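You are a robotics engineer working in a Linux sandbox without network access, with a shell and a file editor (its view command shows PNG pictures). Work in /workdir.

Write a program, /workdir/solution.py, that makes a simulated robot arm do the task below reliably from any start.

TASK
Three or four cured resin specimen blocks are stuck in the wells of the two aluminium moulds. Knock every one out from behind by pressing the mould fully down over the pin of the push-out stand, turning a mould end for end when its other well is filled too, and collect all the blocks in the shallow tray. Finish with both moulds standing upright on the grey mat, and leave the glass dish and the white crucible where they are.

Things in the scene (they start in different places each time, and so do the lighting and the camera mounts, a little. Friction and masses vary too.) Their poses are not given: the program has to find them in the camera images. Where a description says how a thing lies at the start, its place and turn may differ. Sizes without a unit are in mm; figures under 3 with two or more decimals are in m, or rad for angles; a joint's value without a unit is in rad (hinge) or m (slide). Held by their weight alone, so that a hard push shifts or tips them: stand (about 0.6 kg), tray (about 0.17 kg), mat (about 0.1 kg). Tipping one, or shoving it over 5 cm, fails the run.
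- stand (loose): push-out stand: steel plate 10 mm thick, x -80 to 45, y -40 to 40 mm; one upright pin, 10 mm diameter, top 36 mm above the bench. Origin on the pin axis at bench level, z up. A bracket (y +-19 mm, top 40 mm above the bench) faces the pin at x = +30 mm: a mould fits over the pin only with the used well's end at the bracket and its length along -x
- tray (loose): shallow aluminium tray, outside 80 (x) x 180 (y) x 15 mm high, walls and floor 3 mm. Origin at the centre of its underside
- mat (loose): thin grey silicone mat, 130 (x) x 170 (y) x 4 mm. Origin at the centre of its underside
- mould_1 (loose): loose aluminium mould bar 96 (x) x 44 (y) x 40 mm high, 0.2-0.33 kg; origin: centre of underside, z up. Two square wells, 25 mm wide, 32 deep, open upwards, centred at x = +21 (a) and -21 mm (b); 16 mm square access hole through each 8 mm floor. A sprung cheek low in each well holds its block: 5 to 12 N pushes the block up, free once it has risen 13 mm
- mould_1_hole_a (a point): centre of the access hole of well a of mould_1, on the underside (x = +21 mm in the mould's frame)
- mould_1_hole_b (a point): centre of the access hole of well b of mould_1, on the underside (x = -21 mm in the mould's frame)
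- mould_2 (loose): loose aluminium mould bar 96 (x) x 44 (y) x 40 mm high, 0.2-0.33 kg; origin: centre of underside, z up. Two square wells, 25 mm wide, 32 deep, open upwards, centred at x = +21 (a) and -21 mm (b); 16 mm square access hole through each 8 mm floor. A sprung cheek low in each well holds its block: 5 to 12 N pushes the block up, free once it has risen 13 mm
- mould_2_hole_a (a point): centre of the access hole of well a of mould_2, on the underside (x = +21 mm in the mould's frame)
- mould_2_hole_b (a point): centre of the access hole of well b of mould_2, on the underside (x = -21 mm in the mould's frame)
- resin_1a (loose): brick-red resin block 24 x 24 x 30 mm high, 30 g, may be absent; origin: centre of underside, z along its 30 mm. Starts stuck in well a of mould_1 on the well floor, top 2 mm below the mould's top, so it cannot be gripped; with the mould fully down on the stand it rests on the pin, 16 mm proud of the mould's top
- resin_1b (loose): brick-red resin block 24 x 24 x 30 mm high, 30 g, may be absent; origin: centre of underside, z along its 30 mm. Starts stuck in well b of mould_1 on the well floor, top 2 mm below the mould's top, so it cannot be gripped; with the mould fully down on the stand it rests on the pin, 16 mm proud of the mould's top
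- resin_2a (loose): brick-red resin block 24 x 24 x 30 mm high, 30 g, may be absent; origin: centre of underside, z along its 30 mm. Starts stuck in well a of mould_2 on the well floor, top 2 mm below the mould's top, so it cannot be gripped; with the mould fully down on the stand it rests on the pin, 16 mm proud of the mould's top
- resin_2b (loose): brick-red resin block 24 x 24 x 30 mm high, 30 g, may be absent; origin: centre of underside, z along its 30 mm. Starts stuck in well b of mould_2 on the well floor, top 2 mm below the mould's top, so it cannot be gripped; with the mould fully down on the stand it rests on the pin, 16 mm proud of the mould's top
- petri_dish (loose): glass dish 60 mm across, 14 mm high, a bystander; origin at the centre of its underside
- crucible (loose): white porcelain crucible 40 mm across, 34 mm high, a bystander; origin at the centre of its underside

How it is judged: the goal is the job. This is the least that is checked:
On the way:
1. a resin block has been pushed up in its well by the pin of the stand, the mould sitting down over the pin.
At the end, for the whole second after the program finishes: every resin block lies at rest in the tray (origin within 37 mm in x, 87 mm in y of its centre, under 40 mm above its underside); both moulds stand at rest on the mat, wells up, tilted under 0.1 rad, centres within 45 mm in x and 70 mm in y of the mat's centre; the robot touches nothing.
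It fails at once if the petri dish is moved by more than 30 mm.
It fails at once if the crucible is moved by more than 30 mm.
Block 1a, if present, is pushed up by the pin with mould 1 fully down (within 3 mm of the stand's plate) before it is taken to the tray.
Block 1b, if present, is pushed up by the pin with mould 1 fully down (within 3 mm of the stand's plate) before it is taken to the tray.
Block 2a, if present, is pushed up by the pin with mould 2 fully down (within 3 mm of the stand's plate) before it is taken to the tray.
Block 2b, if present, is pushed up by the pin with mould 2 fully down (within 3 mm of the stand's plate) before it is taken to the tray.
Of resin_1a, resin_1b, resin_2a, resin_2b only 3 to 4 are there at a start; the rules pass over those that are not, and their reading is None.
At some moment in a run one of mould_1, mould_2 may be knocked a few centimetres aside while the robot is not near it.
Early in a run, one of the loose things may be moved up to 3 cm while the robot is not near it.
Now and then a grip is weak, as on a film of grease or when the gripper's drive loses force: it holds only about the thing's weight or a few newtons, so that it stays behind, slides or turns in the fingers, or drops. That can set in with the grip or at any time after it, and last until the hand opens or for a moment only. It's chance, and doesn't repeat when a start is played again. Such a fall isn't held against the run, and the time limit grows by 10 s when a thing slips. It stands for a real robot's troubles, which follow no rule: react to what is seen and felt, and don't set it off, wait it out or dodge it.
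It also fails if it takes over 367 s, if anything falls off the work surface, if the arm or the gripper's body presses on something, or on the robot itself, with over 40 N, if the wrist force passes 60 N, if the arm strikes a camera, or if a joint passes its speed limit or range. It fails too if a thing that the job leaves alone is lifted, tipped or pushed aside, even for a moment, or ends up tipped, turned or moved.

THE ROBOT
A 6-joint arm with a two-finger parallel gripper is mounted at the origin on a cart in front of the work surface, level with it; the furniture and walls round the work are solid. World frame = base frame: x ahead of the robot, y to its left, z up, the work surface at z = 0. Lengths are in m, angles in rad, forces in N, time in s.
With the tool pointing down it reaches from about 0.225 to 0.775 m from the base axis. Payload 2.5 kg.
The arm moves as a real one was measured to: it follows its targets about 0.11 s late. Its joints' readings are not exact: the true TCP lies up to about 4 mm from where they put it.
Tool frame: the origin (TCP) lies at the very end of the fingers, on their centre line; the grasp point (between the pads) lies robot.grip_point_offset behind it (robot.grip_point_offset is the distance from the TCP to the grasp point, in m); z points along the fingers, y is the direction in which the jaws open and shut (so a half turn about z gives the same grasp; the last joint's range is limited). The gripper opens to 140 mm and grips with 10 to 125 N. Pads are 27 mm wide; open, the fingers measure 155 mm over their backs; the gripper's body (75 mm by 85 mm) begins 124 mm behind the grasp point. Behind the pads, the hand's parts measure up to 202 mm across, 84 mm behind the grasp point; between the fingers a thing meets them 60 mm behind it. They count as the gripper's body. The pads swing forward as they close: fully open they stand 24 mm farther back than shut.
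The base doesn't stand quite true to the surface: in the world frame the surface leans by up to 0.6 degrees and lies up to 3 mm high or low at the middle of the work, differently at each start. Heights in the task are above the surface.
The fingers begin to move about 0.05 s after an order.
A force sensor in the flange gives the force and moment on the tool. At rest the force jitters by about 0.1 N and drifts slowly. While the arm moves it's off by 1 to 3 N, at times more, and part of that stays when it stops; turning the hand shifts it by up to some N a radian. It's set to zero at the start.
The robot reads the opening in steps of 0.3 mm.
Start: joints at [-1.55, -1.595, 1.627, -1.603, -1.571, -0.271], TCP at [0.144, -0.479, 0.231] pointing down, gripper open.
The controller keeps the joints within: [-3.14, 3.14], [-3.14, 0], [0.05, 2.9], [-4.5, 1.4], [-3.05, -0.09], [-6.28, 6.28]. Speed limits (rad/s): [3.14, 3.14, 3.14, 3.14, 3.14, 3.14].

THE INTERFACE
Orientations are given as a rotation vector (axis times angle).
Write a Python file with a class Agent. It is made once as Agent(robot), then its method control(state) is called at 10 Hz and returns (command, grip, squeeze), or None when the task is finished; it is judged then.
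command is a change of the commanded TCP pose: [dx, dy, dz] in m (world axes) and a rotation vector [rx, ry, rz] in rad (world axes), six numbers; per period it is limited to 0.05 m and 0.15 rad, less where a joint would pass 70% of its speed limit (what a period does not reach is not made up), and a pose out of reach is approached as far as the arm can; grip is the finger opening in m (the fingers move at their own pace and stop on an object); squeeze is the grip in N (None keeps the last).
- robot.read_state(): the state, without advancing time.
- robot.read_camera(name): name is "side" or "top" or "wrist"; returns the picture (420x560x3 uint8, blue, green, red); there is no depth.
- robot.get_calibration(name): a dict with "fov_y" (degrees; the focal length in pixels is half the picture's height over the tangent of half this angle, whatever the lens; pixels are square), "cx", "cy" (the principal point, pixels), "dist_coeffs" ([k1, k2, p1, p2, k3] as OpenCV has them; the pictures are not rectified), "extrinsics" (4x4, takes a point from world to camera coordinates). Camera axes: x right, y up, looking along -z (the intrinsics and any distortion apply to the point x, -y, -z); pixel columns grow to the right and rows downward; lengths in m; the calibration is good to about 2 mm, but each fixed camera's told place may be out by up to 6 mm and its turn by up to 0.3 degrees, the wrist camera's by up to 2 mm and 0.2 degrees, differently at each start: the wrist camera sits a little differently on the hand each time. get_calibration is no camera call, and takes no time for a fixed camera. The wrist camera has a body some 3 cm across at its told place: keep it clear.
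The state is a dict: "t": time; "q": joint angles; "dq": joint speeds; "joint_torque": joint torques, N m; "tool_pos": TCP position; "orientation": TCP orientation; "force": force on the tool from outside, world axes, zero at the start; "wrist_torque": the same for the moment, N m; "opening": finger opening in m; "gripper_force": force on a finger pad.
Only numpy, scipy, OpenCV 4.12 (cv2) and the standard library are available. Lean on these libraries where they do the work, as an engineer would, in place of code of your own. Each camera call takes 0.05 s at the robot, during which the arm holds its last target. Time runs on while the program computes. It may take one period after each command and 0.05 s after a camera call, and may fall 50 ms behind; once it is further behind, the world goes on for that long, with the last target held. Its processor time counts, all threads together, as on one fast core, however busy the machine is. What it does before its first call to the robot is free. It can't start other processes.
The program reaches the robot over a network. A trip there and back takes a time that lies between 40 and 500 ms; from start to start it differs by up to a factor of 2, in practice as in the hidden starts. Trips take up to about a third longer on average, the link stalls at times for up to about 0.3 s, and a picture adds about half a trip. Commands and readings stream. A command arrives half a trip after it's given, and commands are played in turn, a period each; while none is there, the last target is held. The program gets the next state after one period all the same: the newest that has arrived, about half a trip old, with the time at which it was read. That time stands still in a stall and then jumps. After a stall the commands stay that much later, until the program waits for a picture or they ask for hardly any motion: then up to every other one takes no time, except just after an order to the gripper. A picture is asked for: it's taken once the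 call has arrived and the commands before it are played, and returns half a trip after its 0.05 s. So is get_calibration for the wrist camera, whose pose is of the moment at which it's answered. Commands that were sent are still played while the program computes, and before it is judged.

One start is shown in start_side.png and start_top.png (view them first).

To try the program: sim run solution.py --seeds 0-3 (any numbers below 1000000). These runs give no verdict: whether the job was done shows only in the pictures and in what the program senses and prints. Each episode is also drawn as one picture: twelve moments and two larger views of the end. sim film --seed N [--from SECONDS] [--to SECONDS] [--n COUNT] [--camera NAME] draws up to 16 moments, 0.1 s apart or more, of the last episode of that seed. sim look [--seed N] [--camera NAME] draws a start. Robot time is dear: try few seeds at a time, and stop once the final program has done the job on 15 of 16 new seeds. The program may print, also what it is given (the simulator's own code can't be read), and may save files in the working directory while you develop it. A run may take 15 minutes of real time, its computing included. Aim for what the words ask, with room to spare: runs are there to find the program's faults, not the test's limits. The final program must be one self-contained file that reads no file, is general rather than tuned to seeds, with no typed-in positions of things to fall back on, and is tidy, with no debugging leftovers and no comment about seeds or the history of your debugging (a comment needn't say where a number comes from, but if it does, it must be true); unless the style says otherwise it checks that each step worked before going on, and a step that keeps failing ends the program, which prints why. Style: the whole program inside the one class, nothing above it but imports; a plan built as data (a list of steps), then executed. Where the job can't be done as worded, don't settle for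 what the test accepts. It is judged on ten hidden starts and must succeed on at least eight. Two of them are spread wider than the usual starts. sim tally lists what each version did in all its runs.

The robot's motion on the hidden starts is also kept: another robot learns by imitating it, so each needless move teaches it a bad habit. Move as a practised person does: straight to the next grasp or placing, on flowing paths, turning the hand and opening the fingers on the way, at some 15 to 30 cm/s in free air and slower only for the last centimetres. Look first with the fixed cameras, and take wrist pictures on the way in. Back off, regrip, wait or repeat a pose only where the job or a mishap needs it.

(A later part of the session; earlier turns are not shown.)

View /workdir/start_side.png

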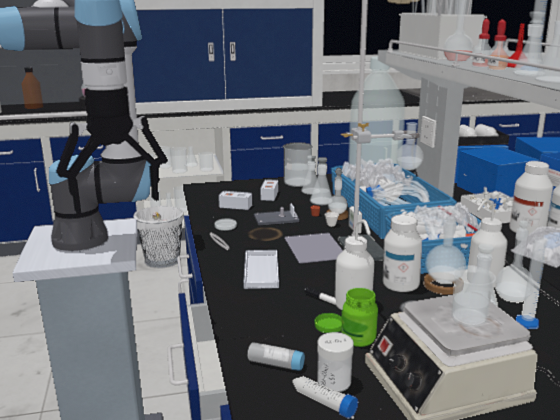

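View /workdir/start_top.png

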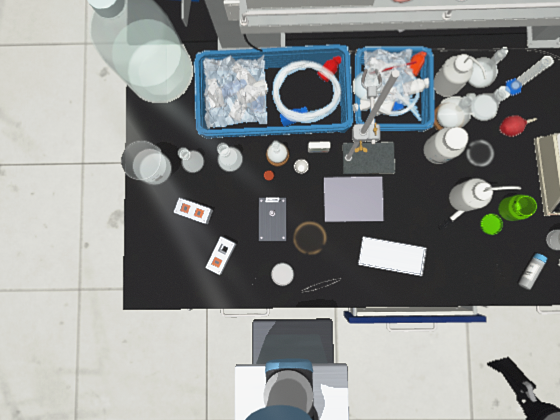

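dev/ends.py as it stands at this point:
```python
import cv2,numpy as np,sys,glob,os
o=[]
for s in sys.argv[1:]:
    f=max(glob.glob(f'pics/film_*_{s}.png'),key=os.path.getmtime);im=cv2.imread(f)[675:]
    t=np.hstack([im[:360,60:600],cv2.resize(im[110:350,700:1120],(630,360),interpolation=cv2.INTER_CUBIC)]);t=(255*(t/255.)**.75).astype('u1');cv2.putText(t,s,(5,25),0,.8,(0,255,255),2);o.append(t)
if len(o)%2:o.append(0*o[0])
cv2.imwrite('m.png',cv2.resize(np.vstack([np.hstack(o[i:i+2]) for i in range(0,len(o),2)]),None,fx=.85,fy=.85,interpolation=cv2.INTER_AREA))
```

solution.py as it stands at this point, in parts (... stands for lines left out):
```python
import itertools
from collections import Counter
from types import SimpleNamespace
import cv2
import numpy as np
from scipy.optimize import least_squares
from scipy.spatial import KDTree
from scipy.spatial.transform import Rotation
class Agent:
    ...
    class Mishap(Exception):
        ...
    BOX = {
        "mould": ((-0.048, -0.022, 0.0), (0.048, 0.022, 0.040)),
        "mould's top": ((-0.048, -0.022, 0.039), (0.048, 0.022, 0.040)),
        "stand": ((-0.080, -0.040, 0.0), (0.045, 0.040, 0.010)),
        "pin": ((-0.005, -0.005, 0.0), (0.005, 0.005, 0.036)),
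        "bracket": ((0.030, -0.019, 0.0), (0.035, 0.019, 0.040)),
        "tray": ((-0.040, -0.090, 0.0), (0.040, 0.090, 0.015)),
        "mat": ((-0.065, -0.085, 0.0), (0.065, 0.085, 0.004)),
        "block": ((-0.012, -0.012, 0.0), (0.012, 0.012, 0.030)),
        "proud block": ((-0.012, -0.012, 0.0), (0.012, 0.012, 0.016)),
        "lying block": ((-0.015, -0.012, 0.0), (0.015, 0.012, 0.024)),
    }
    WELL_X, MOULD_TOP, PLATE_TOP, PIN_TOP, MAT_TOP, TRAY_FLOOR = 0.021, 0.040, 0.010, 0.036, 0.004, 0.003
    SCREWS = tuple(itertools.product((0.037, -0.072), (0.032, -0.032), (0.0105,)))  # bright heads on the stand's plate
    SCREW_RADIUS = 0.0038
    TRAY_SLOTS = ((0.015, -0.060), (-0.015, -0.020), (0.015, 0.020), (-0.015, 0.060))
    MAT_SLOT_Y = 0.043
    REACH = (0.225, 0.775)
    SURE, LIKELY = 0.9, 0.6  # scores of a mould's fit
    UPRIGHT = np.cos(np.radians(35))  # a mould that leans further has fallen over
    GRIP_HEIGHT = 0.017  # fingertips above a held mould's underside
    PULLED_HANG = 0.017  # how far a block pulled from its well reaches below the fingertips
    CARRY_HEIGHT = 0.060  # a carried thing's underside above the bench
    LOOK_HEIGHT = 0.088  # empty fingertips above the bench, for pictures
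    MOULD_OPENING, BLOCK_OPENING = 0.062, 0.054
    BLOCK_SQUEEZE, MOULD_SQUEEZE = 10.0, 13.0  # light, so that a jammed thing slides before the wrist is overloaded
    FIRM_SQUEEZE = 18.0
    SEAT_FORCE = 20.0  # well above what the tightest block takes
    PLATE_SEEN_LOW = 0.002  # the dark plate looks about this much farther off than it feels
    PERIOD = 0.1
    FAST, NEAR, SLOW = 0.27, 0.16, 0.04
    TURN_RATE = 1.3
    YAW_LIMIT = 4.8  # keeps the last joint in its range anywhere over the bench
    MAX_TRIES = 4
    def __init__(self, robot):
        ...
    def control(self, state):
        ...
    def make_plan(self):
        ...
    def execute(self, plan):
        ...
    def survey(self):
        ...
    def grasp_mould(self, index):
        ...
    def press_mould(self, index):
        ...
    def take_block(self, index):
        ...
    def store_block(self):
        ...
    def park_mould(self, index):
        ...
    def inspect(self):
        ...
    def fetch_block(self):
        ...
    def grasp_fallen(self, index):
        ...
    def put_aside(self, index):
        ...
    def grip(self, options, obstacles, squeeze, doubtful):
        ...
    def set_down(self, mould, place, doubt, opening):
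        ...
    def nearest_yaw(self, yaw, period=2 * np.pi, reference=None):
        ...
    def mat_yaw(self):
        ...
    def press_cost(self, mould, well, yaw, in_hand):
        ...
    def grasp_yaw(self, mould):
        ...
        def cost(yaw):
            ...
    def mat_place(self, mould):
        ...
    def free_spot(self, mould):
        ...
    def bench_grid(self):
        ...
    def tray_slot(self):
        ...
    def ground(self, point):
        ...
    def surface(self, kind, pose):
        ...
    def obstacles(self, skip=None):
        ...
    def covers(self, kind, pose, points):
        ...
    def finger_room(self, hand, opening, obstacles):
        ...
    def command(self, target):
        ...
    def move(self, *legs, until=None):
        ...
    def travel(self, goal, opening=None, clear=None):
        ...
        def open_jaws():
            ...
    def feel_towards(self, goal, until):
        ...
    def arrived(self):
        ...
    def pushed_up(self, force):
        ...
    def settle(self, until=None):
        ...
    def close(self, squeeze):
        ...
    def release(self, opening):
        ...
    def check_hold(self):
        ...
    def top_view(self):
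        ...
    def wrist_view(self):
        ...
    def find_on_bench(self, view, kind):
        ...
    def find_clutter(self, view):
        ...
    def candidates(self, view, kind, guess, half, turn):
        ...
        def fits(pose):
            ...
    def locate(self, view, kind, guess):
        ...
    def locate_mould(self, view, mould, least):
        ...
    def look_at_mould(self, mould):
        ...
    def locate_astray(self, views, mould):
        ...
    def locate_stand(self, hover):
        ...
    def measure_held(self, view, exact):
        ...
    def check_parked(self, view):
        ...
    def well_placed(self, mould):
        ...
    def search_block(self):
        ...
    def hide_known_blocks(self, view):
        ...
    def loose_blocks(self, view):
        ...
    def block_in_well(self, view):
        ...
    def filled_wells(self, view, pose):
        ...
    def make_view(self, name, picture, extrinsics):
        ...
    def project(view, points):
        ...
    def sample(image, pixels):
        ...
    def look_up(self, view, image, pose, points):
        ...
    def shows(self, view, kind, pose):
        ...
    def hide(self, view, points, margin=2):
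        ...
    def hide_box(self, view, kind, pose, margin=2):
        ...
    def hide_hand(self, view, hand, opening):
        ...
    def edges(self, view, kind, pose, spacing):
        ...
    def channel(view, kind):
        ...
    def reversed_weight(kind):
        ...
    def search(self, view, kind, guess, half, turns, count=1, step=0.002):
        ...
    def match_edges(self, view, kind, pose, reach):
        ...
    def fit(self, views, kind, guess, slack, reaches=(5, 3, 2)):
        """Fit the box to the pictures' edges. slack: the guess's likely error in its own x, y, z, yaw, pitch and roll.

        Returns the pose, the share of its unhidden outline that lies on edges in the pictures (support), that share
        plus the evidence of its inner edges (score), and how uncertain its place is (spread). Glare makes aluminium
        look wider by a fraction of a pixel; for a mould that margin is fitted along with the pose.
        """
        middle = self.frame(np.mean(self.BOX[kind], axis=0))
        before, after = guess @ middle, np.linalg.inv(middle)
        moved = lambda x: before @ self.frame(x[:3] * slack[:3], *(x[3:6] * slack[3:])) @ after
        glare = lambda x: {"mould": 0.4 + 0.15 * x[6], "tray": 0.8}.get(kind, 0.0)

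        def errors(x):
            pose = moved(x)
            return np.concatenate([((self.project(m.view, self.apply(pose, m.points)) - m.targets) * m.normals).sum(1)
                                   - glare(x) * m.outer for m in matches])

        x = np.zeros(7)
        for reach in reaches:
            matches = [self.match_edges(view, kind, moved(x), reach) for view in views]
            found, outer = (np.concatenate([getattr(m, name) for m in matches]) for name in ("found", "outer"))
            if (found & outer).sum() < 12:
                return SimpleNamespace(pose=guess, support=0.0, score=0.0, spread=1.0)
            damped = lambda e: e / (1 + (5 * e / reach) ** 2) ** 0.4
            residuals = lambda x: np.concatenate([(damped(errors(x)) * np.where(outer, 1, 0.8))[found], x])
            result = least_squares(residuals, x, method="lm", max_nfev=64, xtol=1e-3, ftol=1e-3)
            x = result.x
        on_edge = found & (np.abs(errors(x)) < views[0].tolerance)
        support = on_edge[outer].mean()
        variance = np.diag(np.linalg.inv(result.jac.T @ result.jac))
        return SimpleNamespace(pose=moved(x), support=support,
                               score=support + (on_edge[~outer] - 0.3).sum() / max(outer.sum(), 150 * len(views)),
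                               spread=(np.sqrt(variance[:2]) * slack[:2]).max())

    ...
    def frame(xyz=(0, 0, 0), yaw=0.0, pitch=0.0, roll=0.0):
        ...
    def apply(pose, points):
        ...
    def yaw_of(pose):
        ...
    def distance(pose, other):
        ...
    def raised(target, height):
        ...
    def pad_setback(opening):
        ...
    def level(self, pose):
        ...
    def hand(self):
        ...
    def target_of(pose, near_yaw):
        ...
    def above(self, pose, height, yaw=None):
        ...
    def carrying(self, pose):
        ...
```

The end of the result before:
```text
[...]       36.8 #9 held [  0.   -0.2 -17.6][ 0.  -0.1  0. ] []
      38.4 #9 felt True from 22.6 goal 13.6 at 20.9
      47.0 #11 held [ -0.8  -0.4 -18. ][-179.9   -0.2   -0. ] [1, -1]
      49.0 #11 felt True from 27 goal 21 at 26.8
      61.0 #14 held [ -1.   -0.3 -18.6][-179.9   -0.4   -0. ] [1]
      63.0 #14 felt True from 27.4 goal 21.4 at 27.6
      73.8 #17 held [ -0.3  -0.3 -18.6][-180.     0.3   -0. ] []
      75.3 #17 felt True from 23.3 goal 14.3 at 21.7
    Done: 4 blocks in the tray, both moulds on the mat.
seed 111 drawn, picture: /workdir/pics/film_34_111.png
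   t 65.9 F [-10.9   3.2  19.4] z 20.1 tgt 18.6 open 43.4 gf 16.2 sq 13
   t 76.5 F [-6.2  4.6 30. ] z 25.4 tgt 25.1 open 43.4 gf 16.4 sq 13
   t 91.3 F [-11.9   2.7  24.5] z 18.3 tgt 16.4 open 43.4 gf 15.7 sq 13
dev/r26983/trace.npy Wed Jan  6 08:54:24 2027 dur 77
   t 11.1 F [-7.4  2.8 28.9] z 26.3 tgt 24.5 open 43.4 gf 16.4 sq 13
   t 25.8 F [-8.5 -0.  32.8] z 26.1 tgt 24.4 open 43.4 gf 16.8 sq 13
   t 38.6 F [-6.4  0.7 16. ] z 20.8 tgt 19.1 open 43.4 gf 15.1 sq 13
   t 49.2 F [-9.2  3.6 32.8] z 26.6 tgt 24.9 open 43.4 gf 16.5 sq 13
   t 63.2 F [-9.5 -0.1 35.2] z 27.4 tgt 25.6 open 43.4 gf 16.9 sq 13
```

```bash
cd /workdir && sim run solution.py --seeds 114-119 2>&1 | grep -v drawn; python3 dev/ends.py 114 115 116 117 118 119
```

View /workdir/m.png

```text
seed 114: ran (77.53 s, 3.24 s of it while the program computed)
  peaks (forces smoothed over 0.04 s; joint_speed as a share of its limit): {'wrist_N': 28.91, 'joint_speed': 0.54}
  printed:
    Done: 4 blocks in the tray, both moulds on the mat.
seed 115: ran (77.23 s, 3.12 s of it while the program computed)
  peaks (forces smoothed over 0.04 s; joint_speed as a share of its limit): {'wrist_N': 31.21, 'joint_speed': 0.51}
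  printed:
    Done: 4 blocks in the tray, both moulds on the mat.
seed 116: stopped at 74.43 s: the arm or the gripper's body pressed on something with over 40 N (gripper body on wash_bottle_c0) (74.43 s, 3.23 s of it while the program computed)
  peaks (forces smoothed over 0.04 s; joint_speed as a share of its limit): {'wrist_N': 42.23, 'joint_speed': 0.55}
  printed:
    61.7 s, park_mould: the mould slipped out of the fingers
    71.2 s, inspect: a mould is out of place on the mat
seed 117: ran (74.52 s, 3.42 s of it while the program computed)
  peaks (forces smoothed over 0.04 s; joint_speed as a share of its limit): {'wrist_N': 23.61, 'joint_speed': 0.52}
  printed:
    Done: 3 blocks in the tray, both moulds on the mat.
seed 118: ran (149.69 s, 4.45 s of it while the program computed)
  peaks (forces smoothed over 0.04 s; joint_speed as a share of its limit): {'wrist_N': 28.86, 'joint_speed': 0.52}
  printed:
    75.2 s, park_mould: the other mould is not where it was last seen
    93.7 s, park_mould: the other mould is not where it was last seen
    111.9 s, park_mould: the other mould is not where it was last seen
    130.3 s, park_mould: the other mould is not where it was last seen
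    148.0 s, park_mould: the other mould is not where it was last seen
    Stopped: park_mould failed 5 times, last because the other mould is not where it was last seen.
seed 119: ran (66.95 s, 3.28 s of it while the program computed)
  peaks (forces smoothed over 0.04 s; joint_speed as a share of its limit): {'wrist_N': 30.69, 'joint_speed': 0.46}
  printed:
    Done: 3 blocks in the tray, both moulds on the mat.
6 run
```

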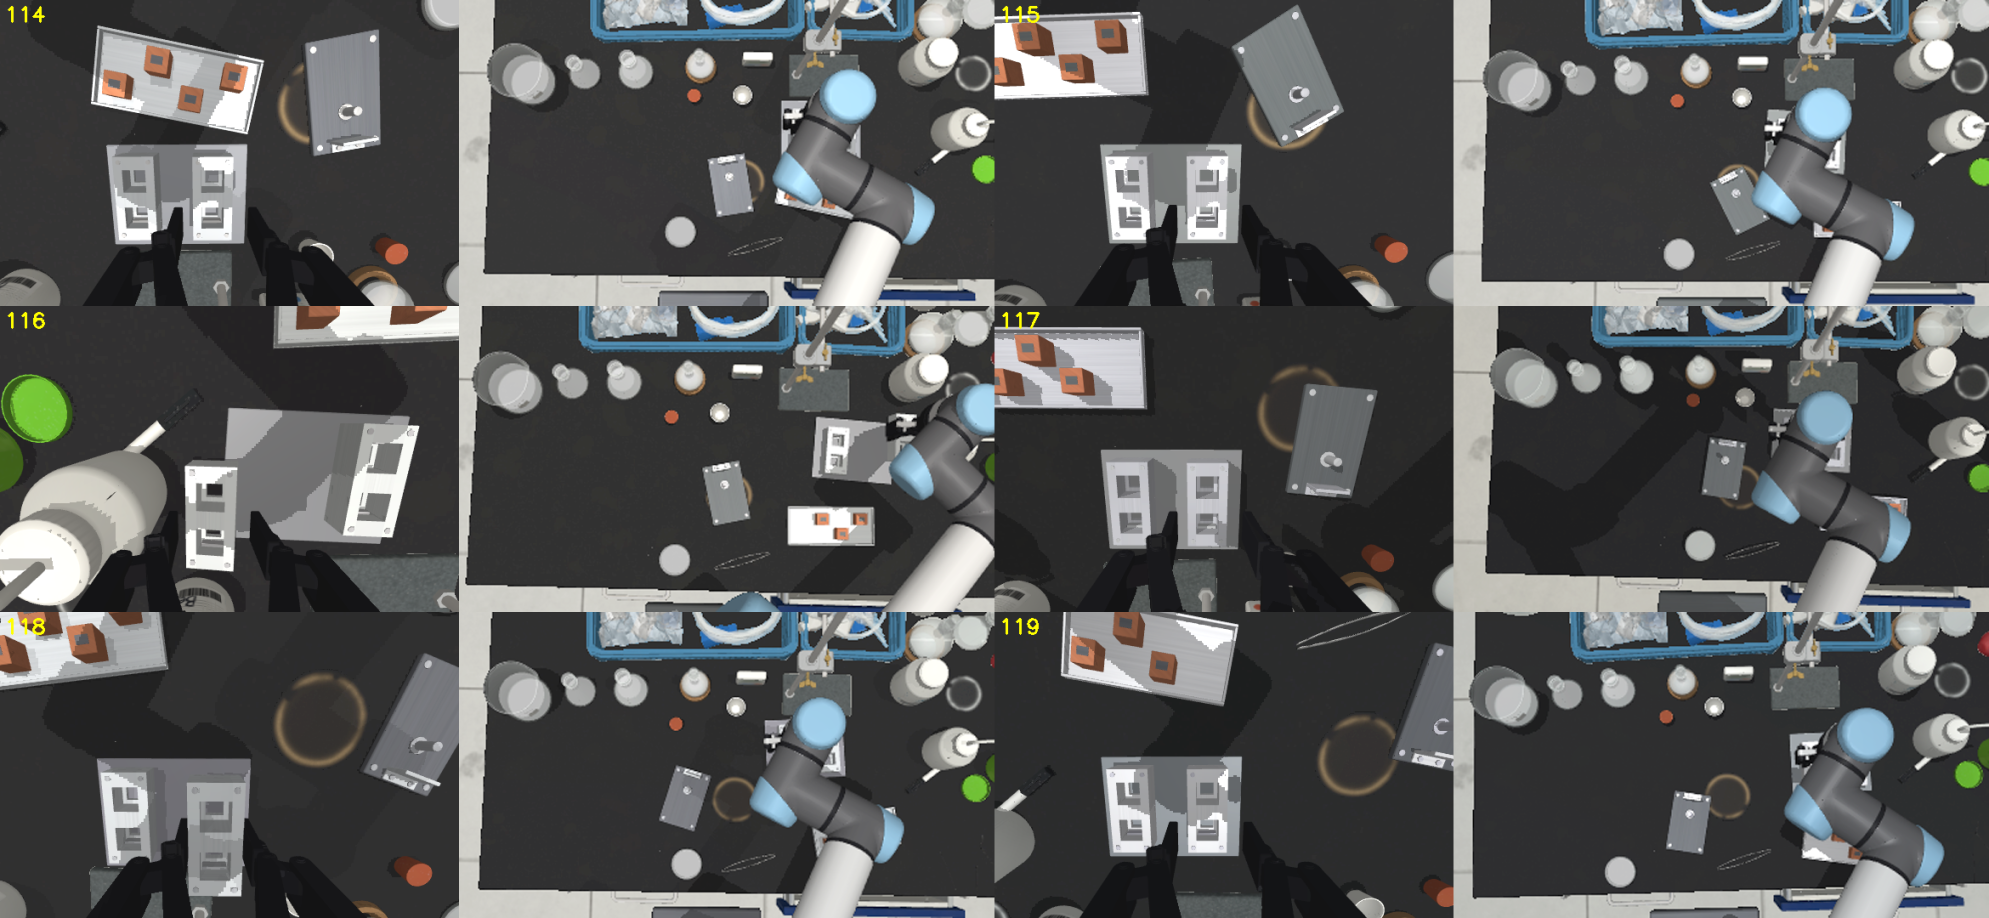

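```bash
cd /workdir && sim film --seed 116 --from 40 --to 74.4 --n 16 --camera top; sim film --seed 116 --from 71 --to 74.4 --n 4 --camera side; sim run dev/run.py --seeds 118 2>&1 | sed -n '1,8p;34,80p'
```

```text
picture: /workdir/pics/part_3_116.png
picture: /workdir/pics/part_4_116.png
seed 118: ran (149.19 s, 5.18 s of it while the program computed)
  peaks (forces smoothed over 0.04 s; joint_speed as a share of its limit): {'wrist_N': 29.29, 'joint_speed': 0.52}
  printed:
    tag 00677
      0.2 #1 next ('grasp_mould', 0)
      5.5 #2 mould 1 1.5 0.000276 [643.1 260.5  -3.2][-80.2   0.1  -0. ]
      6.8 #2 next ('press_mould', 0)
      9.0 #3 held [ -0.2   0.7 -18. ][-0.1  0.6  0. ] [1, -1]
      62.6 #14 held [  0.1   0.7 -17.7][180.   -0.3  -0. ] [1]
      62.6 #14 stand 0.92 1.01 0.000281 [528.1  40.7  -6.9][-16.7   0.    0. ]
      62.6 #14 mould 0.955 1.33 0.00151 [ 618.2 -256.8   -2.8][-176.4    0.     0. ]
      64.7 #14 felt True from 23.1 goal 17.1 at 22.9
      68.3 #15 tray 1 1 0.000227 [ 444.4 -319.4   -7. ][9.8 0.  0. ]
      69.6 #15 next ('grasp_mould', 1)
      72.0 #16 mould 0.956 1.43 0.000339 [508.9  46.3   5.5][-17.2  -0.1   0. ]
      72.0 #16 mould 0.868 1.37 0.00151 [ 619.  -257.3   -3.7][-176.3    0.     0. ]
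      73.6 #16 next ('park_mould', 1)
      75.7 #17 held [ -0.3   0.7 -17.2][-179.9   -0.4    0. ] []
      75.7 #17 mould 0.169 0.279 0.000465 [ 608.9 -256.9   -5. ][-176.3   -0.    -0. ]
    75.7 s, park_mould: the other mould is not where it was last seen
      75.7 #17 next ('put_aside', 1)
      81.9 #17 felt True from 25.4 goal -9.65 at 13.3
      83.1 #17 next ('grasp_mould', 0)
      86.1 #18 mould 0.841 1.26 0.000395 [ 618.2 -255.9   -2.9][-176.4    0.    -0. ]
      86.1 #18 next ('grasp_mould', 1)
      89.4 #19 mould 0.993 1.43 0.000347 [489.8 281.2  -3.4][30.  -0.1  0. ]
      90.7 #19 next ('park_mould', 1)
      93.7 #20 held [ -0.4   0.8 -17.7][180.   -0.5   0. ] []
      93.7 #20 mould 0.0354 0.401 0.000537 [ 618.2 -255.7   -3.6][-176.2    0.    -0. ]
    93.7 s, park_mould: the other mould is not where it was last seen
      93.7 #20 next ('put_aside', 1)
      100.1 #20 felt True from 25.8 goal -9.22 at 13.8
      101.3 #20 next ('grasp_mould', 0)
      104.3 #21 mould 0.833 1.27 0.000352 [ 618.  -255.9   -2.6][-176.3    0.    -0. ]
      104.3 #21 next ('grasp_mould', 1)
      107.6 #22 mould 1 1.44 0.000346 [489.7 281.3  -3.4][30.  -0.1  0. ]
      108.8 #22 next ('park_mould', 1)
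      111.7 #23 held [ -0.    0.8 -17.4][180.   -0.3   0. ] []
      111.7 #23 mould 0.0265 0.419 0.000535 [ 618.2 -255.7   -3.5][-176.3    0.    -0. ]
    111.7 s, park_mould: the other mould is not where it was last seen
      111.7 #23 next ('put_aside', 1)
      118.0 #23 felt True from 25.5 goal -9.45 at 13.6
      119.2 #23 next ('grasp_mould', 0)
      122.2 #24 mould 0.817 1.23 0.00034 [ 618.  -255.9   -3. ][-176.3    0.    -0. ]
      122.2 #24 next ('grasp_mould', 1)
      125.5 #25 mould 1 1.44 0.000349 [490.1 281.5  -4. ][30.  -0.1  0. ]
      126.8 #25 next ('park_mould', 1)
      129.7 #26 held [  0.    0.7 -16.9][180.   -0.4   0. ] []
      129.7 #26 mould 0.0177 0.397 0.000538 [ 618.  -255.8   -3.9][-176.4    0.    -0. ]
    129.7 s, park_mould: the other mould is not where it was last seen
      129.7 #26 next ('put_aside', 1)
      135.8 #26 felt True from 25.1 goal -9.94 at 12.9
      137.0 #26 next ('grasp_mould', 0)
      140.0 #27 mould 0.825 1.25 0.000342 [ 618.  -255.9   -2.9][-176.4    0.    -0. ]
      140.0 #27 next ('grasp_mould', 1)
```

View /workdir/pics/part_3_116.png

View /workdir/pics/part_4_116.png

```bash
cd /workdir && cat dev/off.py; cat dev/t5.py; cat dev/mk.sh
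```

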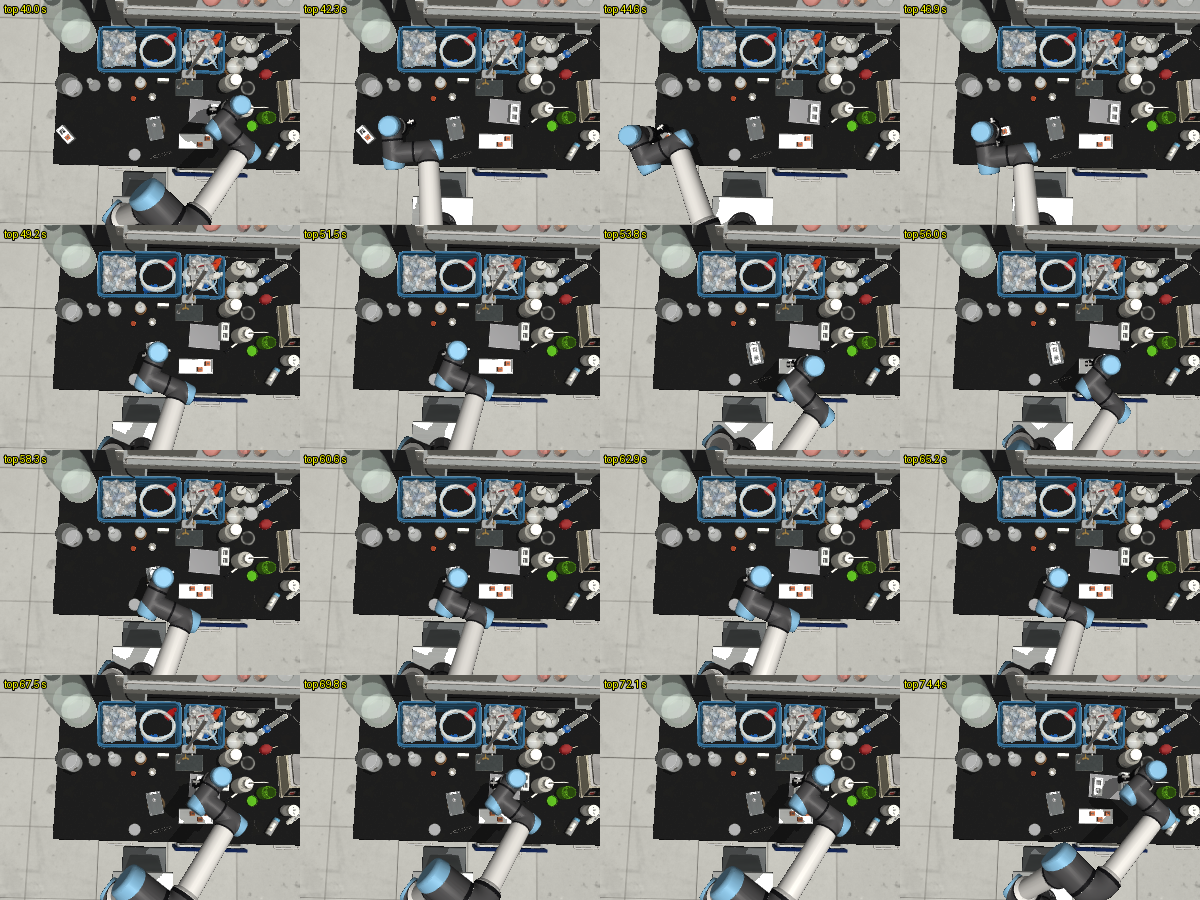

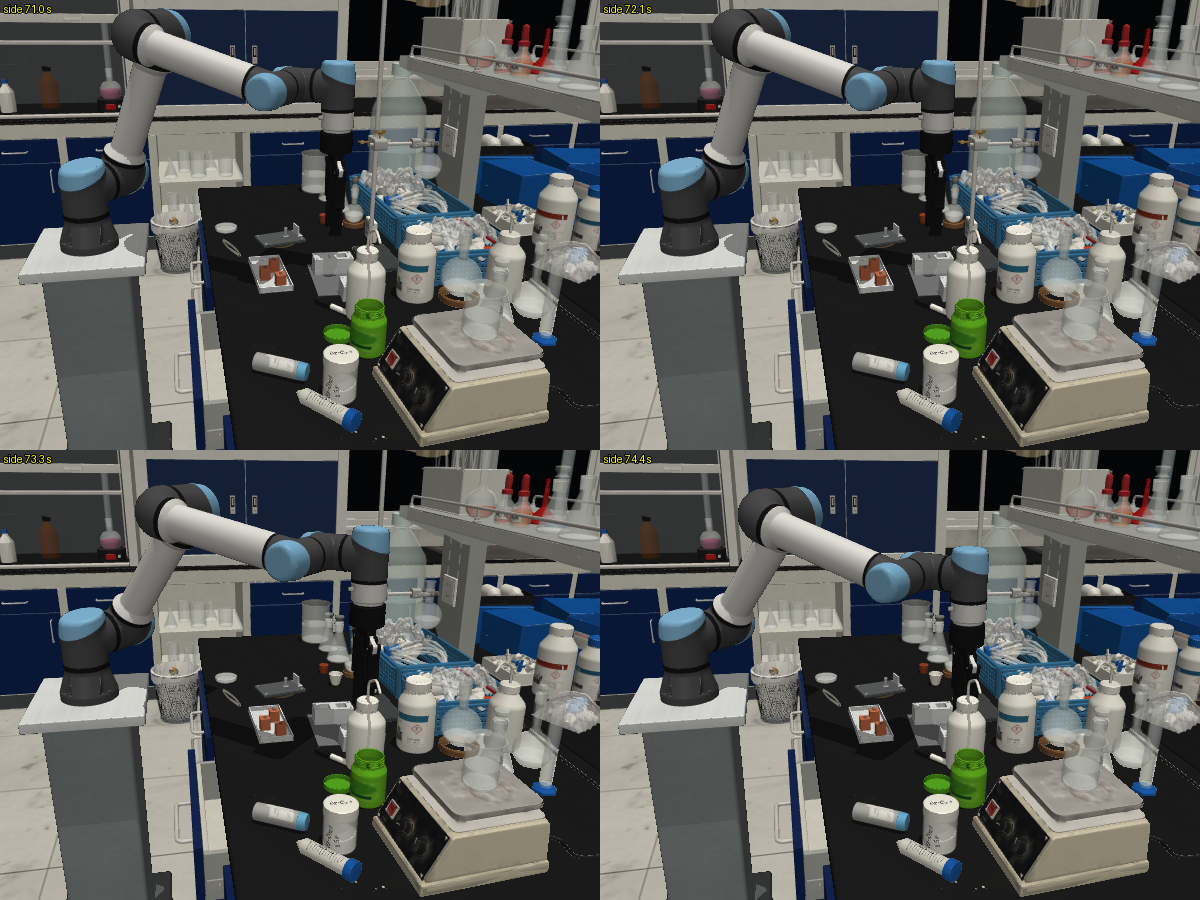

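```text
import sys,pickle,time,glob;sys.path.insert(0,'/workdir')
from solution import *
np.set_printoptions(precision=1,suppress=True,linewidth=170)
def pr(T): return str(T[:3,3]*1000)+str(Rotation.from_matrix(T[:3,:3]).as_euler('ZYX',degrees=True))
def load(tag,k):
    d=pickle.load(open(f'/workdir/dev/r{tag}/{k:03d}.pkl','rb'))
    a=Agent.__new__(Agent);a.calibration=d['cal'];a.held=None;a.jaw_offset=0;a.stored=[]
    for n in('state','stand','tray','mat','moulds','in_hand'):setattr(a,n,d[n])
    a.note=lambda *it:print(*[pr(i) if isinstance(i,np.ndarray) and i.shape==(4,4) else i for i in it])
    v=a.make_view(d['name'],d['picture'],d['ext'])
    if d['name']=='wrist': v.hand=a.hand();a.hide_hand(v,v.hand,a.state['opening'])
    return a,v
def draw(a,v,items,z=2):
    o=cv2.resize(v.colour.astype('u1'),None,fx=z,fy=z,interpolation=cv2.INTER_CUBIC)
    for k,T in items:
        for pts,n,outer in a.edges(v,k,T,3):
            px=a.project(v,a.apply(T,pts))
            for p,f in zip(px,a.sample(v.free,px[None])[0]): cv2.circle(o,tuple(np.rint((p+.5)*z-.5).astype(int)),1,((0,255,0) if outer else (255,0,255)) if f else (255,0,0),-1)
    return o
from off import *
tag=sys.argv[1];ks=list(map(int,sys.argv[2:]));o=[]
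for k in ks:
    a,v=load(tag,k);im=v.colour.astype('u1').copy();cv2.putText(im,str(k),(5,20),0,.7,(0,255,255),2);o.append(im)
while len(o)%3:o.append(0*o[0])
cv2.imwrite('m.png',np.vstack([np.hstack(o[i:i+3]) for i in range(0,len(o),3)]))
mk () 
{ 
    cat solution.py dev/wrap.py > dev/run.py;
    echo "FAULTS=$1" >> dev/run.py;
    cat dev/inject.py >> dev/run.py
}
```

```bash
cd /workdir && cat > dev/t11.py <<'EOF'
from off import *
o=[]
for k in(17,20):
    a,v=load('00677',k);a.held=a.moulds[1];a.measure_held(v,False)
    T=a.frame((.6181,-.2558,-.003),np.radians(-176.4))
    for f in a.candidates(v,'mould',T,.07,60)[:4]:print(k,round(f.support,2),round(f.score,2),pr(f.pose))
    f=a.fit([v],'mould',T,(0.005, 0.005, 0.003, 0.1, 0.004, 0.004))
    o+=[np.hstack([draw(a,v,[],4)[600:1500,400:1300],draw(a,v,[('mould',T)],4)[600:1500,400:1300]])]
cv2.imwrite('m.png',cv2.resize(np.vstack(o),None,fx=.8,fy=.8,interpolation=cv2.INTER_AREA))
EOF
python3 dev/t11.py; cat dev/t3.py
```

View /workdir/m.png

```text
17 0.47 0.26 [ 617.7 -257.1    0.8][-176.4    0.     0. ]
17 0.04 0.41 [ 618.3 -256.    -4.4][-176.2    0.    -0. ]
17 0.47 0.27 [ 617.7 -257.1    0.7][-176.4    0.     0. ]
17 0.03 0.28 [ 619.  -255.7   -3.6][-176.1    0.    -0. ]
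20 0.46 0.24 [ 617.7 -257.1    0.6][-176.4    0.     0. ]
20 0.04 0.4 [ 618.3 -255.9   -4.3][-176.3    0.    -0. ]
20 0.45 0.23 [ 617.8 -257.2    0.5][-176.4    0.     0. ]
20 0.05 0.32 [ 619.  -255.7   -3.7][-176.2    0.    -0. ]
from off import *
outs=[]
for i in [*range(1,9),*range(11,43)]:
    a,v=load('35499',1);im=cv2.imread(f'pics/look_{i}.png');a.moulds=[]
    a.top_view=lambda:a.make_view('top',im,a.calibration['top']['extrinsics']);a.target=np.zeros(6);a.command=lambda t:0
    t=time.time()
    try: list(a.survey())
    except Exception as e: print(i,repr(e));outs.append(cv2.resize(im[130:320,100:480],(380,190)));continue
    f=lambda T:'%4.0f %4.0f %4.0f'%(*T[:2,3]*1000,np.degrees(a.yaw_of(T)))
    print(i,'%.2f'%(time.time()-t),'S',f(a.stand),'T',f(a.tray),'M',f(a.mat),*[(f(m.pose),m.stuck) for m in a.moulds],'%.0f'%(1000*a.distance(a.moulds[0].pose,a.moulds[1].pose)))
    o=draw(a,a.top_view(),[('stand',a.stand),('tray',a.tray),('mat',a.mat)]+[('mould',m.pose) for m in a.moulds]);outs.append(cv2.resize(o[260:640,200:960],(380,190),interpolation=cv2.INTER_AREA))
cv2.imwrite('m.png',np.vstack([np.hstack(outs[i:i+5]) for i in range(0,40,5)]))
a,v=load('35499',3);b=a.fit([v],'mould',v.hand@a.in_hand,(0.003, 0.002, 0.002, 0.01, 0.01, 0.003))
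cv2.imwrite('m2.png',draw(a,v,[('mould',b.pose)],5)[700:1700,1100:1900])
```

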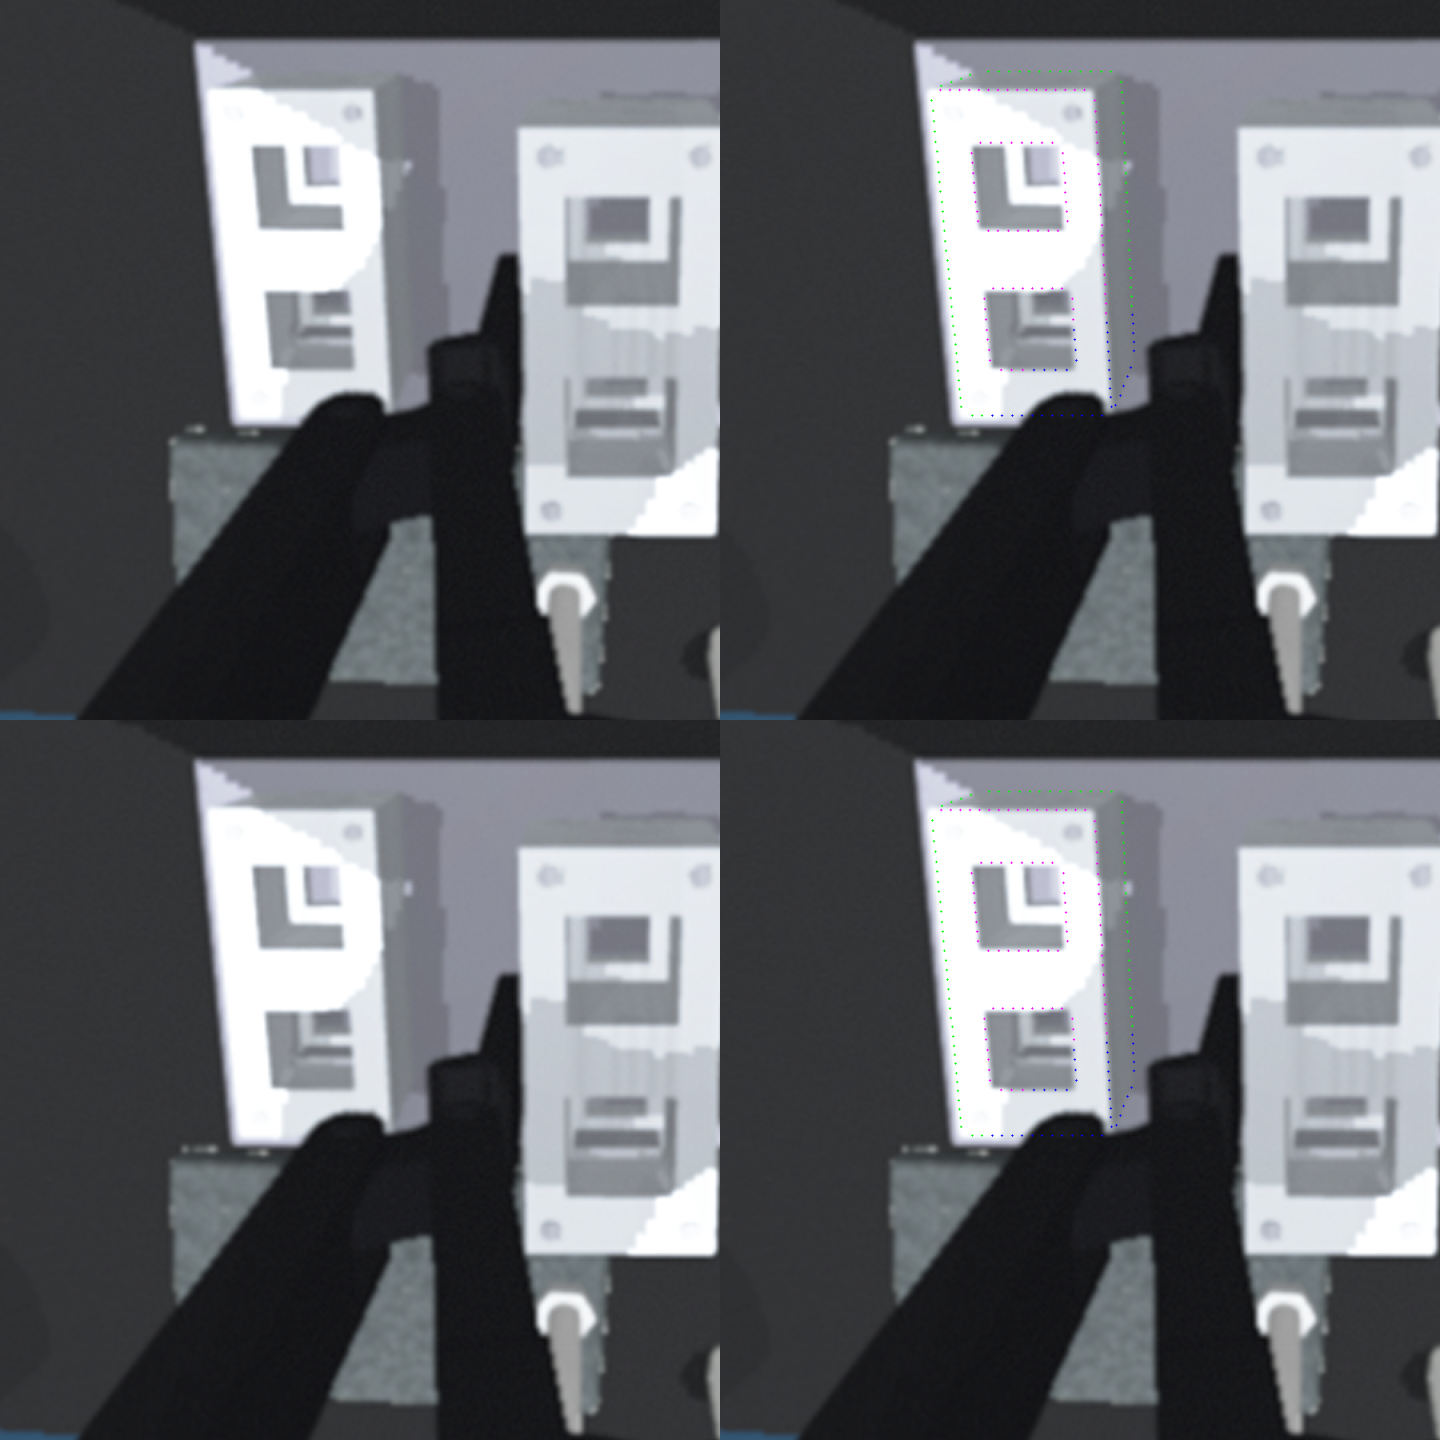

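```bash
cd /workdir && python3 dev/t3.py | cut -c1-150; cat > dev/t12.py <<'EOF'
from off import *
a,v=load('82660',1);a.moulds=[];a.top_view=lambda:v;a.target=np.zeros(6);a.command=lambda t:0;list(a.survey());print(v.eye)
xs=np.arange(.95,.25,-.001);ys=np.arange(.65,-.65,-.001)
G=np.stack(np.meshgrid(xs,ys,indexing='ij'),-1);P=np.concatenate([G,0*G[...,:1]],-1)
im=a.sample(v.colour,a.project(v,P)).astype('u1')
for p in a.clutter: cv2.circle(im,(int((.65-p[1])*1000),int((.95-p[0])*1000)),1,(0,255,0),-1)
for y in np.arange(-.6,.61,.1):cv2.putText(im,'%.1f'%y,(int((.65-y)*1000)-10,690),0,.4,(0,255,255));cv2.line(im,(int((.65-y)*1000),0),(int((.65-y)*1000),680),(0,120,120))
for x in np.arange(.3,.91,.1):cv2.putText(im,'%.1f'%x,(2,int((.95-x)*1000)),0,.4,(0,255,255));cv2.line(im,(0,int((.95-x)*1000)),(1300,int((.95-x)*1000)),(0,120,120))
cv2.imwrite('m2.png',im)
EOF
python3 dev/t12.py
```

View /workdir/m2.png

```text
1 1.02 S  563   18    7 T  428 -354   -6 M  622 -251    1 (' 423  174   59', [1]) (' 634  272   54', [1, -1]) 233
2 0.92 S  599  -66   12 T  439 -325   -3 M  657 -247   -0 (' 628  202   41', [1, -1]) (' 560  298  -77', [1, -1]) 117
3 0.89 S  531 -111  -40 T  458 -281  -10 M  595 -312   -4 (' 581  202  -35', [-1]) (' 453  245  -20', [1, -1]) 135
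4 0.91 S  572  -86  -19 T  449 -406   -6 M  597 -314   -7 (' 656  189  -70', [1, -1]) (' 526  237   51', [1, -1]) 139
5 0.88 S  552   57    1 T  412 -372   -8 M  592 -215   -0 (' 604  193  -86', [-1]) (' 482  419   45', [1, -1]) 258
6 0.92 S  535   -0  -14 T  449 -358  -10 M  621 -173   -4 (' 449  244  -82', [-1]) (' 588  261   33', [1, -1]) 140
7 0.89 S  614   21   10 T  438 -318   -4 M  630 -233   -3 (' 690  189   73', [1, -1]) (' 593  264   17', [-1]) 122
8 0.90 S  621   44    5 T  443 -311   10 M  652 -216   -3 (' 667  172  -55', [-1]) (' 578  419  -64', [1, -1]) 263
11 0.90 S  538  -29   -9 T  489 -268   -3 M  615 -215   -3 (' 445  257   81', [-1]) (' 602  265  -70', [1, -1]) 157
12 0.89 S  651   49   20 T  477 -286    6 M  613 -149   -8 (' 554  148  -72', [1, -1]) (' 488  314    4', [-1]) 179
13 0.84 S  593  103    5 T  528 -259    6 M  641 -102   -4 (' 595  304   82', [1, -1]) (' 558  414   10', [-1]) 116
14 0.91 S  581  -23    2 T  432 -358   -3 M  607 -258    2 (' 616   72    1', [1]) (' 556  227  -46', [1, -1]) 166
15 0.89 S  595  -23   19 T  476 -237    1 M  615 -209   -2 (' 659  155   71', [-1]) (' 581  411   69', [1, -1]) 268
16 0.82 S  560  -59  -16 T  443 -398    8 M  642 -232   -3 (' 600  221   68', [1, -1]) (' 506  250   28', [1, -1]) 99
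17 0.90 S  566   32   15 T  389 -354    4 M  623 -233   -5 (' 599  219   14', [-1]) (' 455  217   -5', [1, -1]) 144
18 0.82 S  511  -63  -39 T  428 -411   -5 M  637 -222    2 (' 602   97  -71', [-1]) (' 440  429   -2', [1, -1]) 370
19 0.84 S  554   62   18 T  491 -257    5 M  612 -284    0 (' 649  267  -68', [1, -1]) (' 422  256   24', [-1]) 227
20 0.82 S  589   37    0 T  449 -357    7 M  644 -296    3 (' 672  228  -81', [1, -1]) (' 529  366    4', [1]) 198
21 0.85 S  612   37  -10 T  476 -326    0 M  633 -259    1 (' 646  246    6', [1, -1]) (' 465  291   57', [1]) 186
22 0.89 S  561    6  -30 T  432 -352    0 M  592 -207   -2 (' 659  263  -67', [1]) (' 524  367   61', [1, -1]) 170
23 0.87 S  548   -7  -18 T  439 -381   11 M  606 -196   -3 (' 650  145   20', [-1]) (' 505  249   62', [1, -1]) 179
24 0.86 S  518   76   44 T  438 -334   -9 M  599 -203   -4 (' 618  159   64', [1, -1]) (' 463  305   27', [1]) 212
25 0.87 S  528   83    5 T  400 -349    5 M  554 -349   -8 (' 632  171   85', [-1]) (' 453  219  -87', [1, -1]) 186
26 0.85 S  531   -6   23 T  440 -308    3 M  605 -160    1 (' 498  174  -85', [1]) (' 587  322   50', [1, -1]) 173
27 0.90 S  523  -24  -13 T  418 -367  -13 M  602 -283   -3 (' 449  240   52', [1, -1]) (' 625  231  -48', [1, -1]) 176
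28 0.81 S  533   20   10 T  467 -348    5 M  593 -174    2 (' 577  301   77', [1, -1]) (' 456  307  -40', [1]) 121
29 0.89 S  552   70    2 T  431 -298   -9 M  631 -241   -3 (' 619  338  -36', [1, -1]) (' 450  391  -23', [1, -1]) 177
30 0.99 S  562   39  -14 T  468 -349  -10 M  644 -149   -6 (' 636  282  -80', [1, -1]) (' 549  407   78', [1]) 153
31 0.92 S  586  -57  -11 T  432 -288   -9 M  633 -267    3 (' 659  249  -51', [1, -1]) (' 518  343  -49', [1, -1]) 169
32 0.91 S  525  -89    1 T  398 -334   -4 M  596 -334   -0 (' 611  258  -75', [-1]) (' 480  289  -27', [1, -1]) 135
33 0.83 S  595 -127   -6 T  458 -374  -12 M  615 -332   -1 (' 645  146  -65', [1, -1]) (' 471  224  -45', [1, -1]) 191
34 0.92 S  568    3   25 T  434 -273   -0 M  608 -286    1 (' 647  139   69', [1, -1]) (' 498  338  -65', [-1]) 249
35 0.94 S  504   90   47 T  428 -309  -11 M  579 -122   -0 (' 576  250   -7', [1, -1]) (' 462  435  -17', [1, -1]) 218
36 0.91 S  533  -73  -13 T  422 -413   -1 M  585 -271   -7 (' 414  204  -28', [1, -1]) (' 625  260   83', [-1]) 218
37 0.85 S  508    1  -14 T  471 -338    9 M  655 -212    2 (' 610  109   60', [1, -1]) (' 453  382  -19', [-1]) 314
38 0.83 S  530  -81    7 T  422 -301   -5 M  573 -273   -4 (' 582  159   78', [1, -1]) (' 494  212   77', [1, -1]) 103
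39 0.83 S  486   12    9 T  435 -289    7 M  573 -155   -2 (' 525  135   22', [1, -1]) (' 414  332  -82', [1, -1]) 226
40 0.87 S  520  -70    6 T  397 -299  -14 M  586 -276   -0 (' 614  201  -65', [1, -1]) (' 494  366   74', [1, -1]) 204
41 0.85 S  505  -14   11 T  425 -313   -3 M  617 -245   -7 (' 569  253  -61', [1, -1]) (' 449  295   50', [1, -1]) 127
42 0.90 S  528  -73  -24 T  447 -426   -9 M  642 -294   -2 (' 619  231  -79', [-1]) (' 485  254   81', [1, -1]) 136
[ 0.4 -0.   1.3]
```

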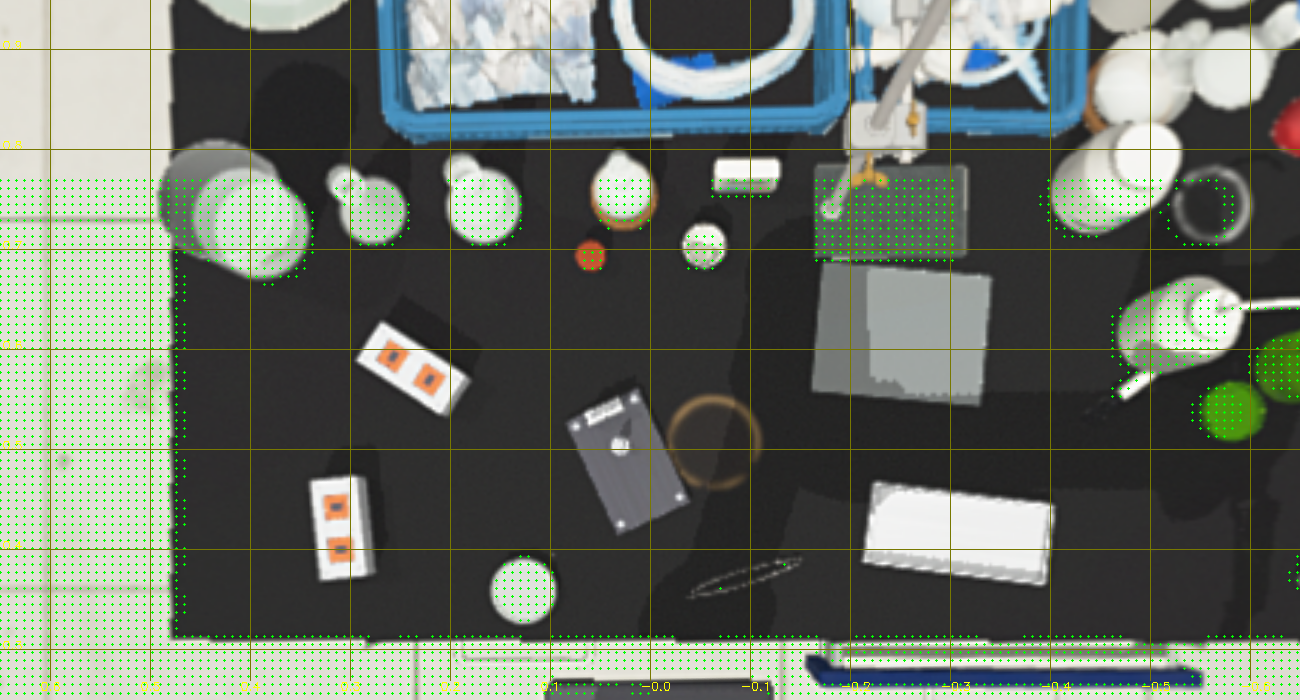

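```bash
cd /workdir && cp solution.py dev/sol_v13.py && cat > dev/t13.py <<'EOF'
import re,sys
src=open('/workdir/solution.py').read().replace('return SimpleNamespace(pose=moved(x), support=support,','return SimpleNamespace(inner=on_edge[~outer],pose=moved(x), support=support,')
import types;m=types.ModuleType('solution');exec(src,m.__dict__);sys.modules['solution']=m
from off import *
rng=np.random.default_rng(0);rows=[]
for d in('82660','38849','52969','26983','00677','35499'):
  for k in range(2,24):
    try:a,v=load(d,k)
    except Exception:continue
    held=a.state['opening']<.046 and a.state['opening']>.04
    if held:
        a.held=min(a.moulds,key=lambda m:(m.parked,not m.begun,a.distance(m.pose,v.hand)))
        try:a.measure_held(v,False)
        except Exception:continue
    for m in a.moulds:
        if m is a.held or a.distance(m.pose,v.hand)>.13:continue
        s0=a.locate_mould(v,m,.9);p0=m.pose
        for i in range(3):
            an=rng.uniform(0,6.28);g=a.frame((.045*np.cos(an),.045*np.sin(an),0))@p0@a.frame(yaw=rng.uniform(-.4,.4)) if i else p0
            for f in a.candidates(v,'mould',g,.07,60):
                if hasattr(f,'inner') and len(f.inner):rows.append((int(d),k,a.distance(f.pose,p0)*1e3,f.support,f.score,f.inner.mean(),len(f.inner)))
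r=np.array(rows);np.set_printoptions(precision=2)
t=r[r[:,2]<2.5];f=r[(r[:,2]>4)&(r[:,2]<70)]
print(len(t),len(f));print('true inner',np.percentile(t[:,5],[1,10,50,90]),'n',np.percentile(t[:,6],[1,10,50]))
f2=f[f[:,6]>50];print(f2[np.argsort(-f2[:,5])][:25])
print(t[t[:,4]<.7])
EOF
python3 dev/t13.py
```

```text
355 2039
true inner [0.32 0.56 0.87 0.99] n [ 59. 101. 111.]
[[82660.      19.       4.55     0.79     1.19     0.73   139.  ]
 [26983.      18.       4.92     0.73     1.11     0.71   138.  ]
 [26983.      18.       4.89     0.73     1.11     0.71   139.  ]
 [35499.      15.      42.48     0.63     0.78     0.67    58.  ]
 [38849.      12.       4.05     0.36     0.52     0.67    64.  ]
 [26983.      17.       5.51     0.71     1.07     0.67   145.  ]
 [26983.      17.       5.45     0.71     1.07     0.67   145.  ]
 [26983.      17.       5.43     0.71     1.07     0.67   145.  ]
 [26983.      17.       5.51     0.71     1.06     0.67   145.  ]
 [26983.      17.       5.45     0.71     1.06     0.67   145.  ]
 [26983.      17.       5.43     0.71     1.07     0.67   145.  ]
 [35499.      15.      39.45     0.68     0.84     0.67    66.  ]
 [35499.      15.      39.45     0.68     0.84     0.67    66.  ]
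 [82660.      17.       9.19     0.49     0.61     0.65    52.  ]
 [82660.      17.       9.18     0.49     0.61     0.65    52.  ]
 [  677.      16.       9.97     0.43     0.69     0.65   110.  ]
 [82660.      21.      39.65     0.56     0.71     0.65    62.  ]
 [82660.      21.      39.66     0.56     0.71     0.65    62.  ]
 [52969.      19.      14.15     0.33     0.7      0.64   160.  ]
 [52969.      19.      14.15     0.33     0.7      0.64   160.  ]
 [35499.      15.       6.5      0.57     0.89     0.64   140.  ]
 [35499.      15.       6.49     0.57     0.89     0.64   140.  ]
 [35499.      15.       6.48     0.57     0.89     0.64   141.  ]
 [82660.      19.      17.       0.86     1.1      0.63   106.  ]
 [26983.      18.       4.95     0.69     0.92     0.63   106.  ]]
[[82660.      17.       2.36     0.34     0.45     0.59    58.  ]
 [38849.      10.       0.44     0.84     0.44     0.35   110.  ]
 [52969.      13.       0.31     0.61     0.35     0.41   111.  ]
 [26983.       5.       0.29     0.84     0.45     0.37   110.  ]
 [  677.      17.       1.21     0.45     0.25     0.34   140.  ]
 [  677.      17.       1.13     0.49     0.25     0.32   139.  ]
 [  677.      17.       1.21     0.45     0.25     0.34   140.  ]
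 [  677.      17.       1.13     0.49     0.25     0.32   139.  ]
 [  677.      17.       1.3      0.46     0.25     0.34   139.  ]
 [  677.      17.       1.33     0.46     0.25     0.34   140.  ]
 [  677.      17.       1.17     0.46     0.25     0.34   140.  ]
 [  677.      20.       1.28     0.46     0.24     0.31   140.  ]
 [  677.      20.       0.14     0.04     0.39     0.69   137.  ]
 [  677.      20.       1.3      0.46     0.24     0.31   140.  ]
 [  677.      20.       0.91     0.04     0.31     0.59   135.  ]
 [  677.      20.       1.71     0.45     0.22     0.28   141.  ]
 [  677.      20.       0.25     0.04     0.4      0.7    137.  ]
 [  677.      20.       0.21     0.04     0.41     0.71   137.  ]
 [  677.      20.       0.19     0.04     0.39     0.69   137.  ]
 [  677.      23.       1.19     0.46     0.25     0.34   140.  ]
 [  677.      23.       0.28     0.03     0.41     0.72   137.  ]
 [  677.      23.       1.19     0.46     0.25     0.34   140.  ]
 [  677.      23.       1.02     0.03     0.3      0.6    135.  ]
 [  677.      23.       1.44     0.45     0.24     0.33   141.  ]
 [  677.      23.       0.31     0.03     0.42     0.73   137.  ]
 [  677.      23.       0.25     0.03     0.42     0.73   137.  ]
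 [  677.      23.       0.33     0.03     0.42     0.73   137.  ]
 [  677.      23.       0.29     0.04     0.43     0.73   137.  ]
 [  677.      23.       0.32     0.03     0.42     0.73   137.  ]]
```

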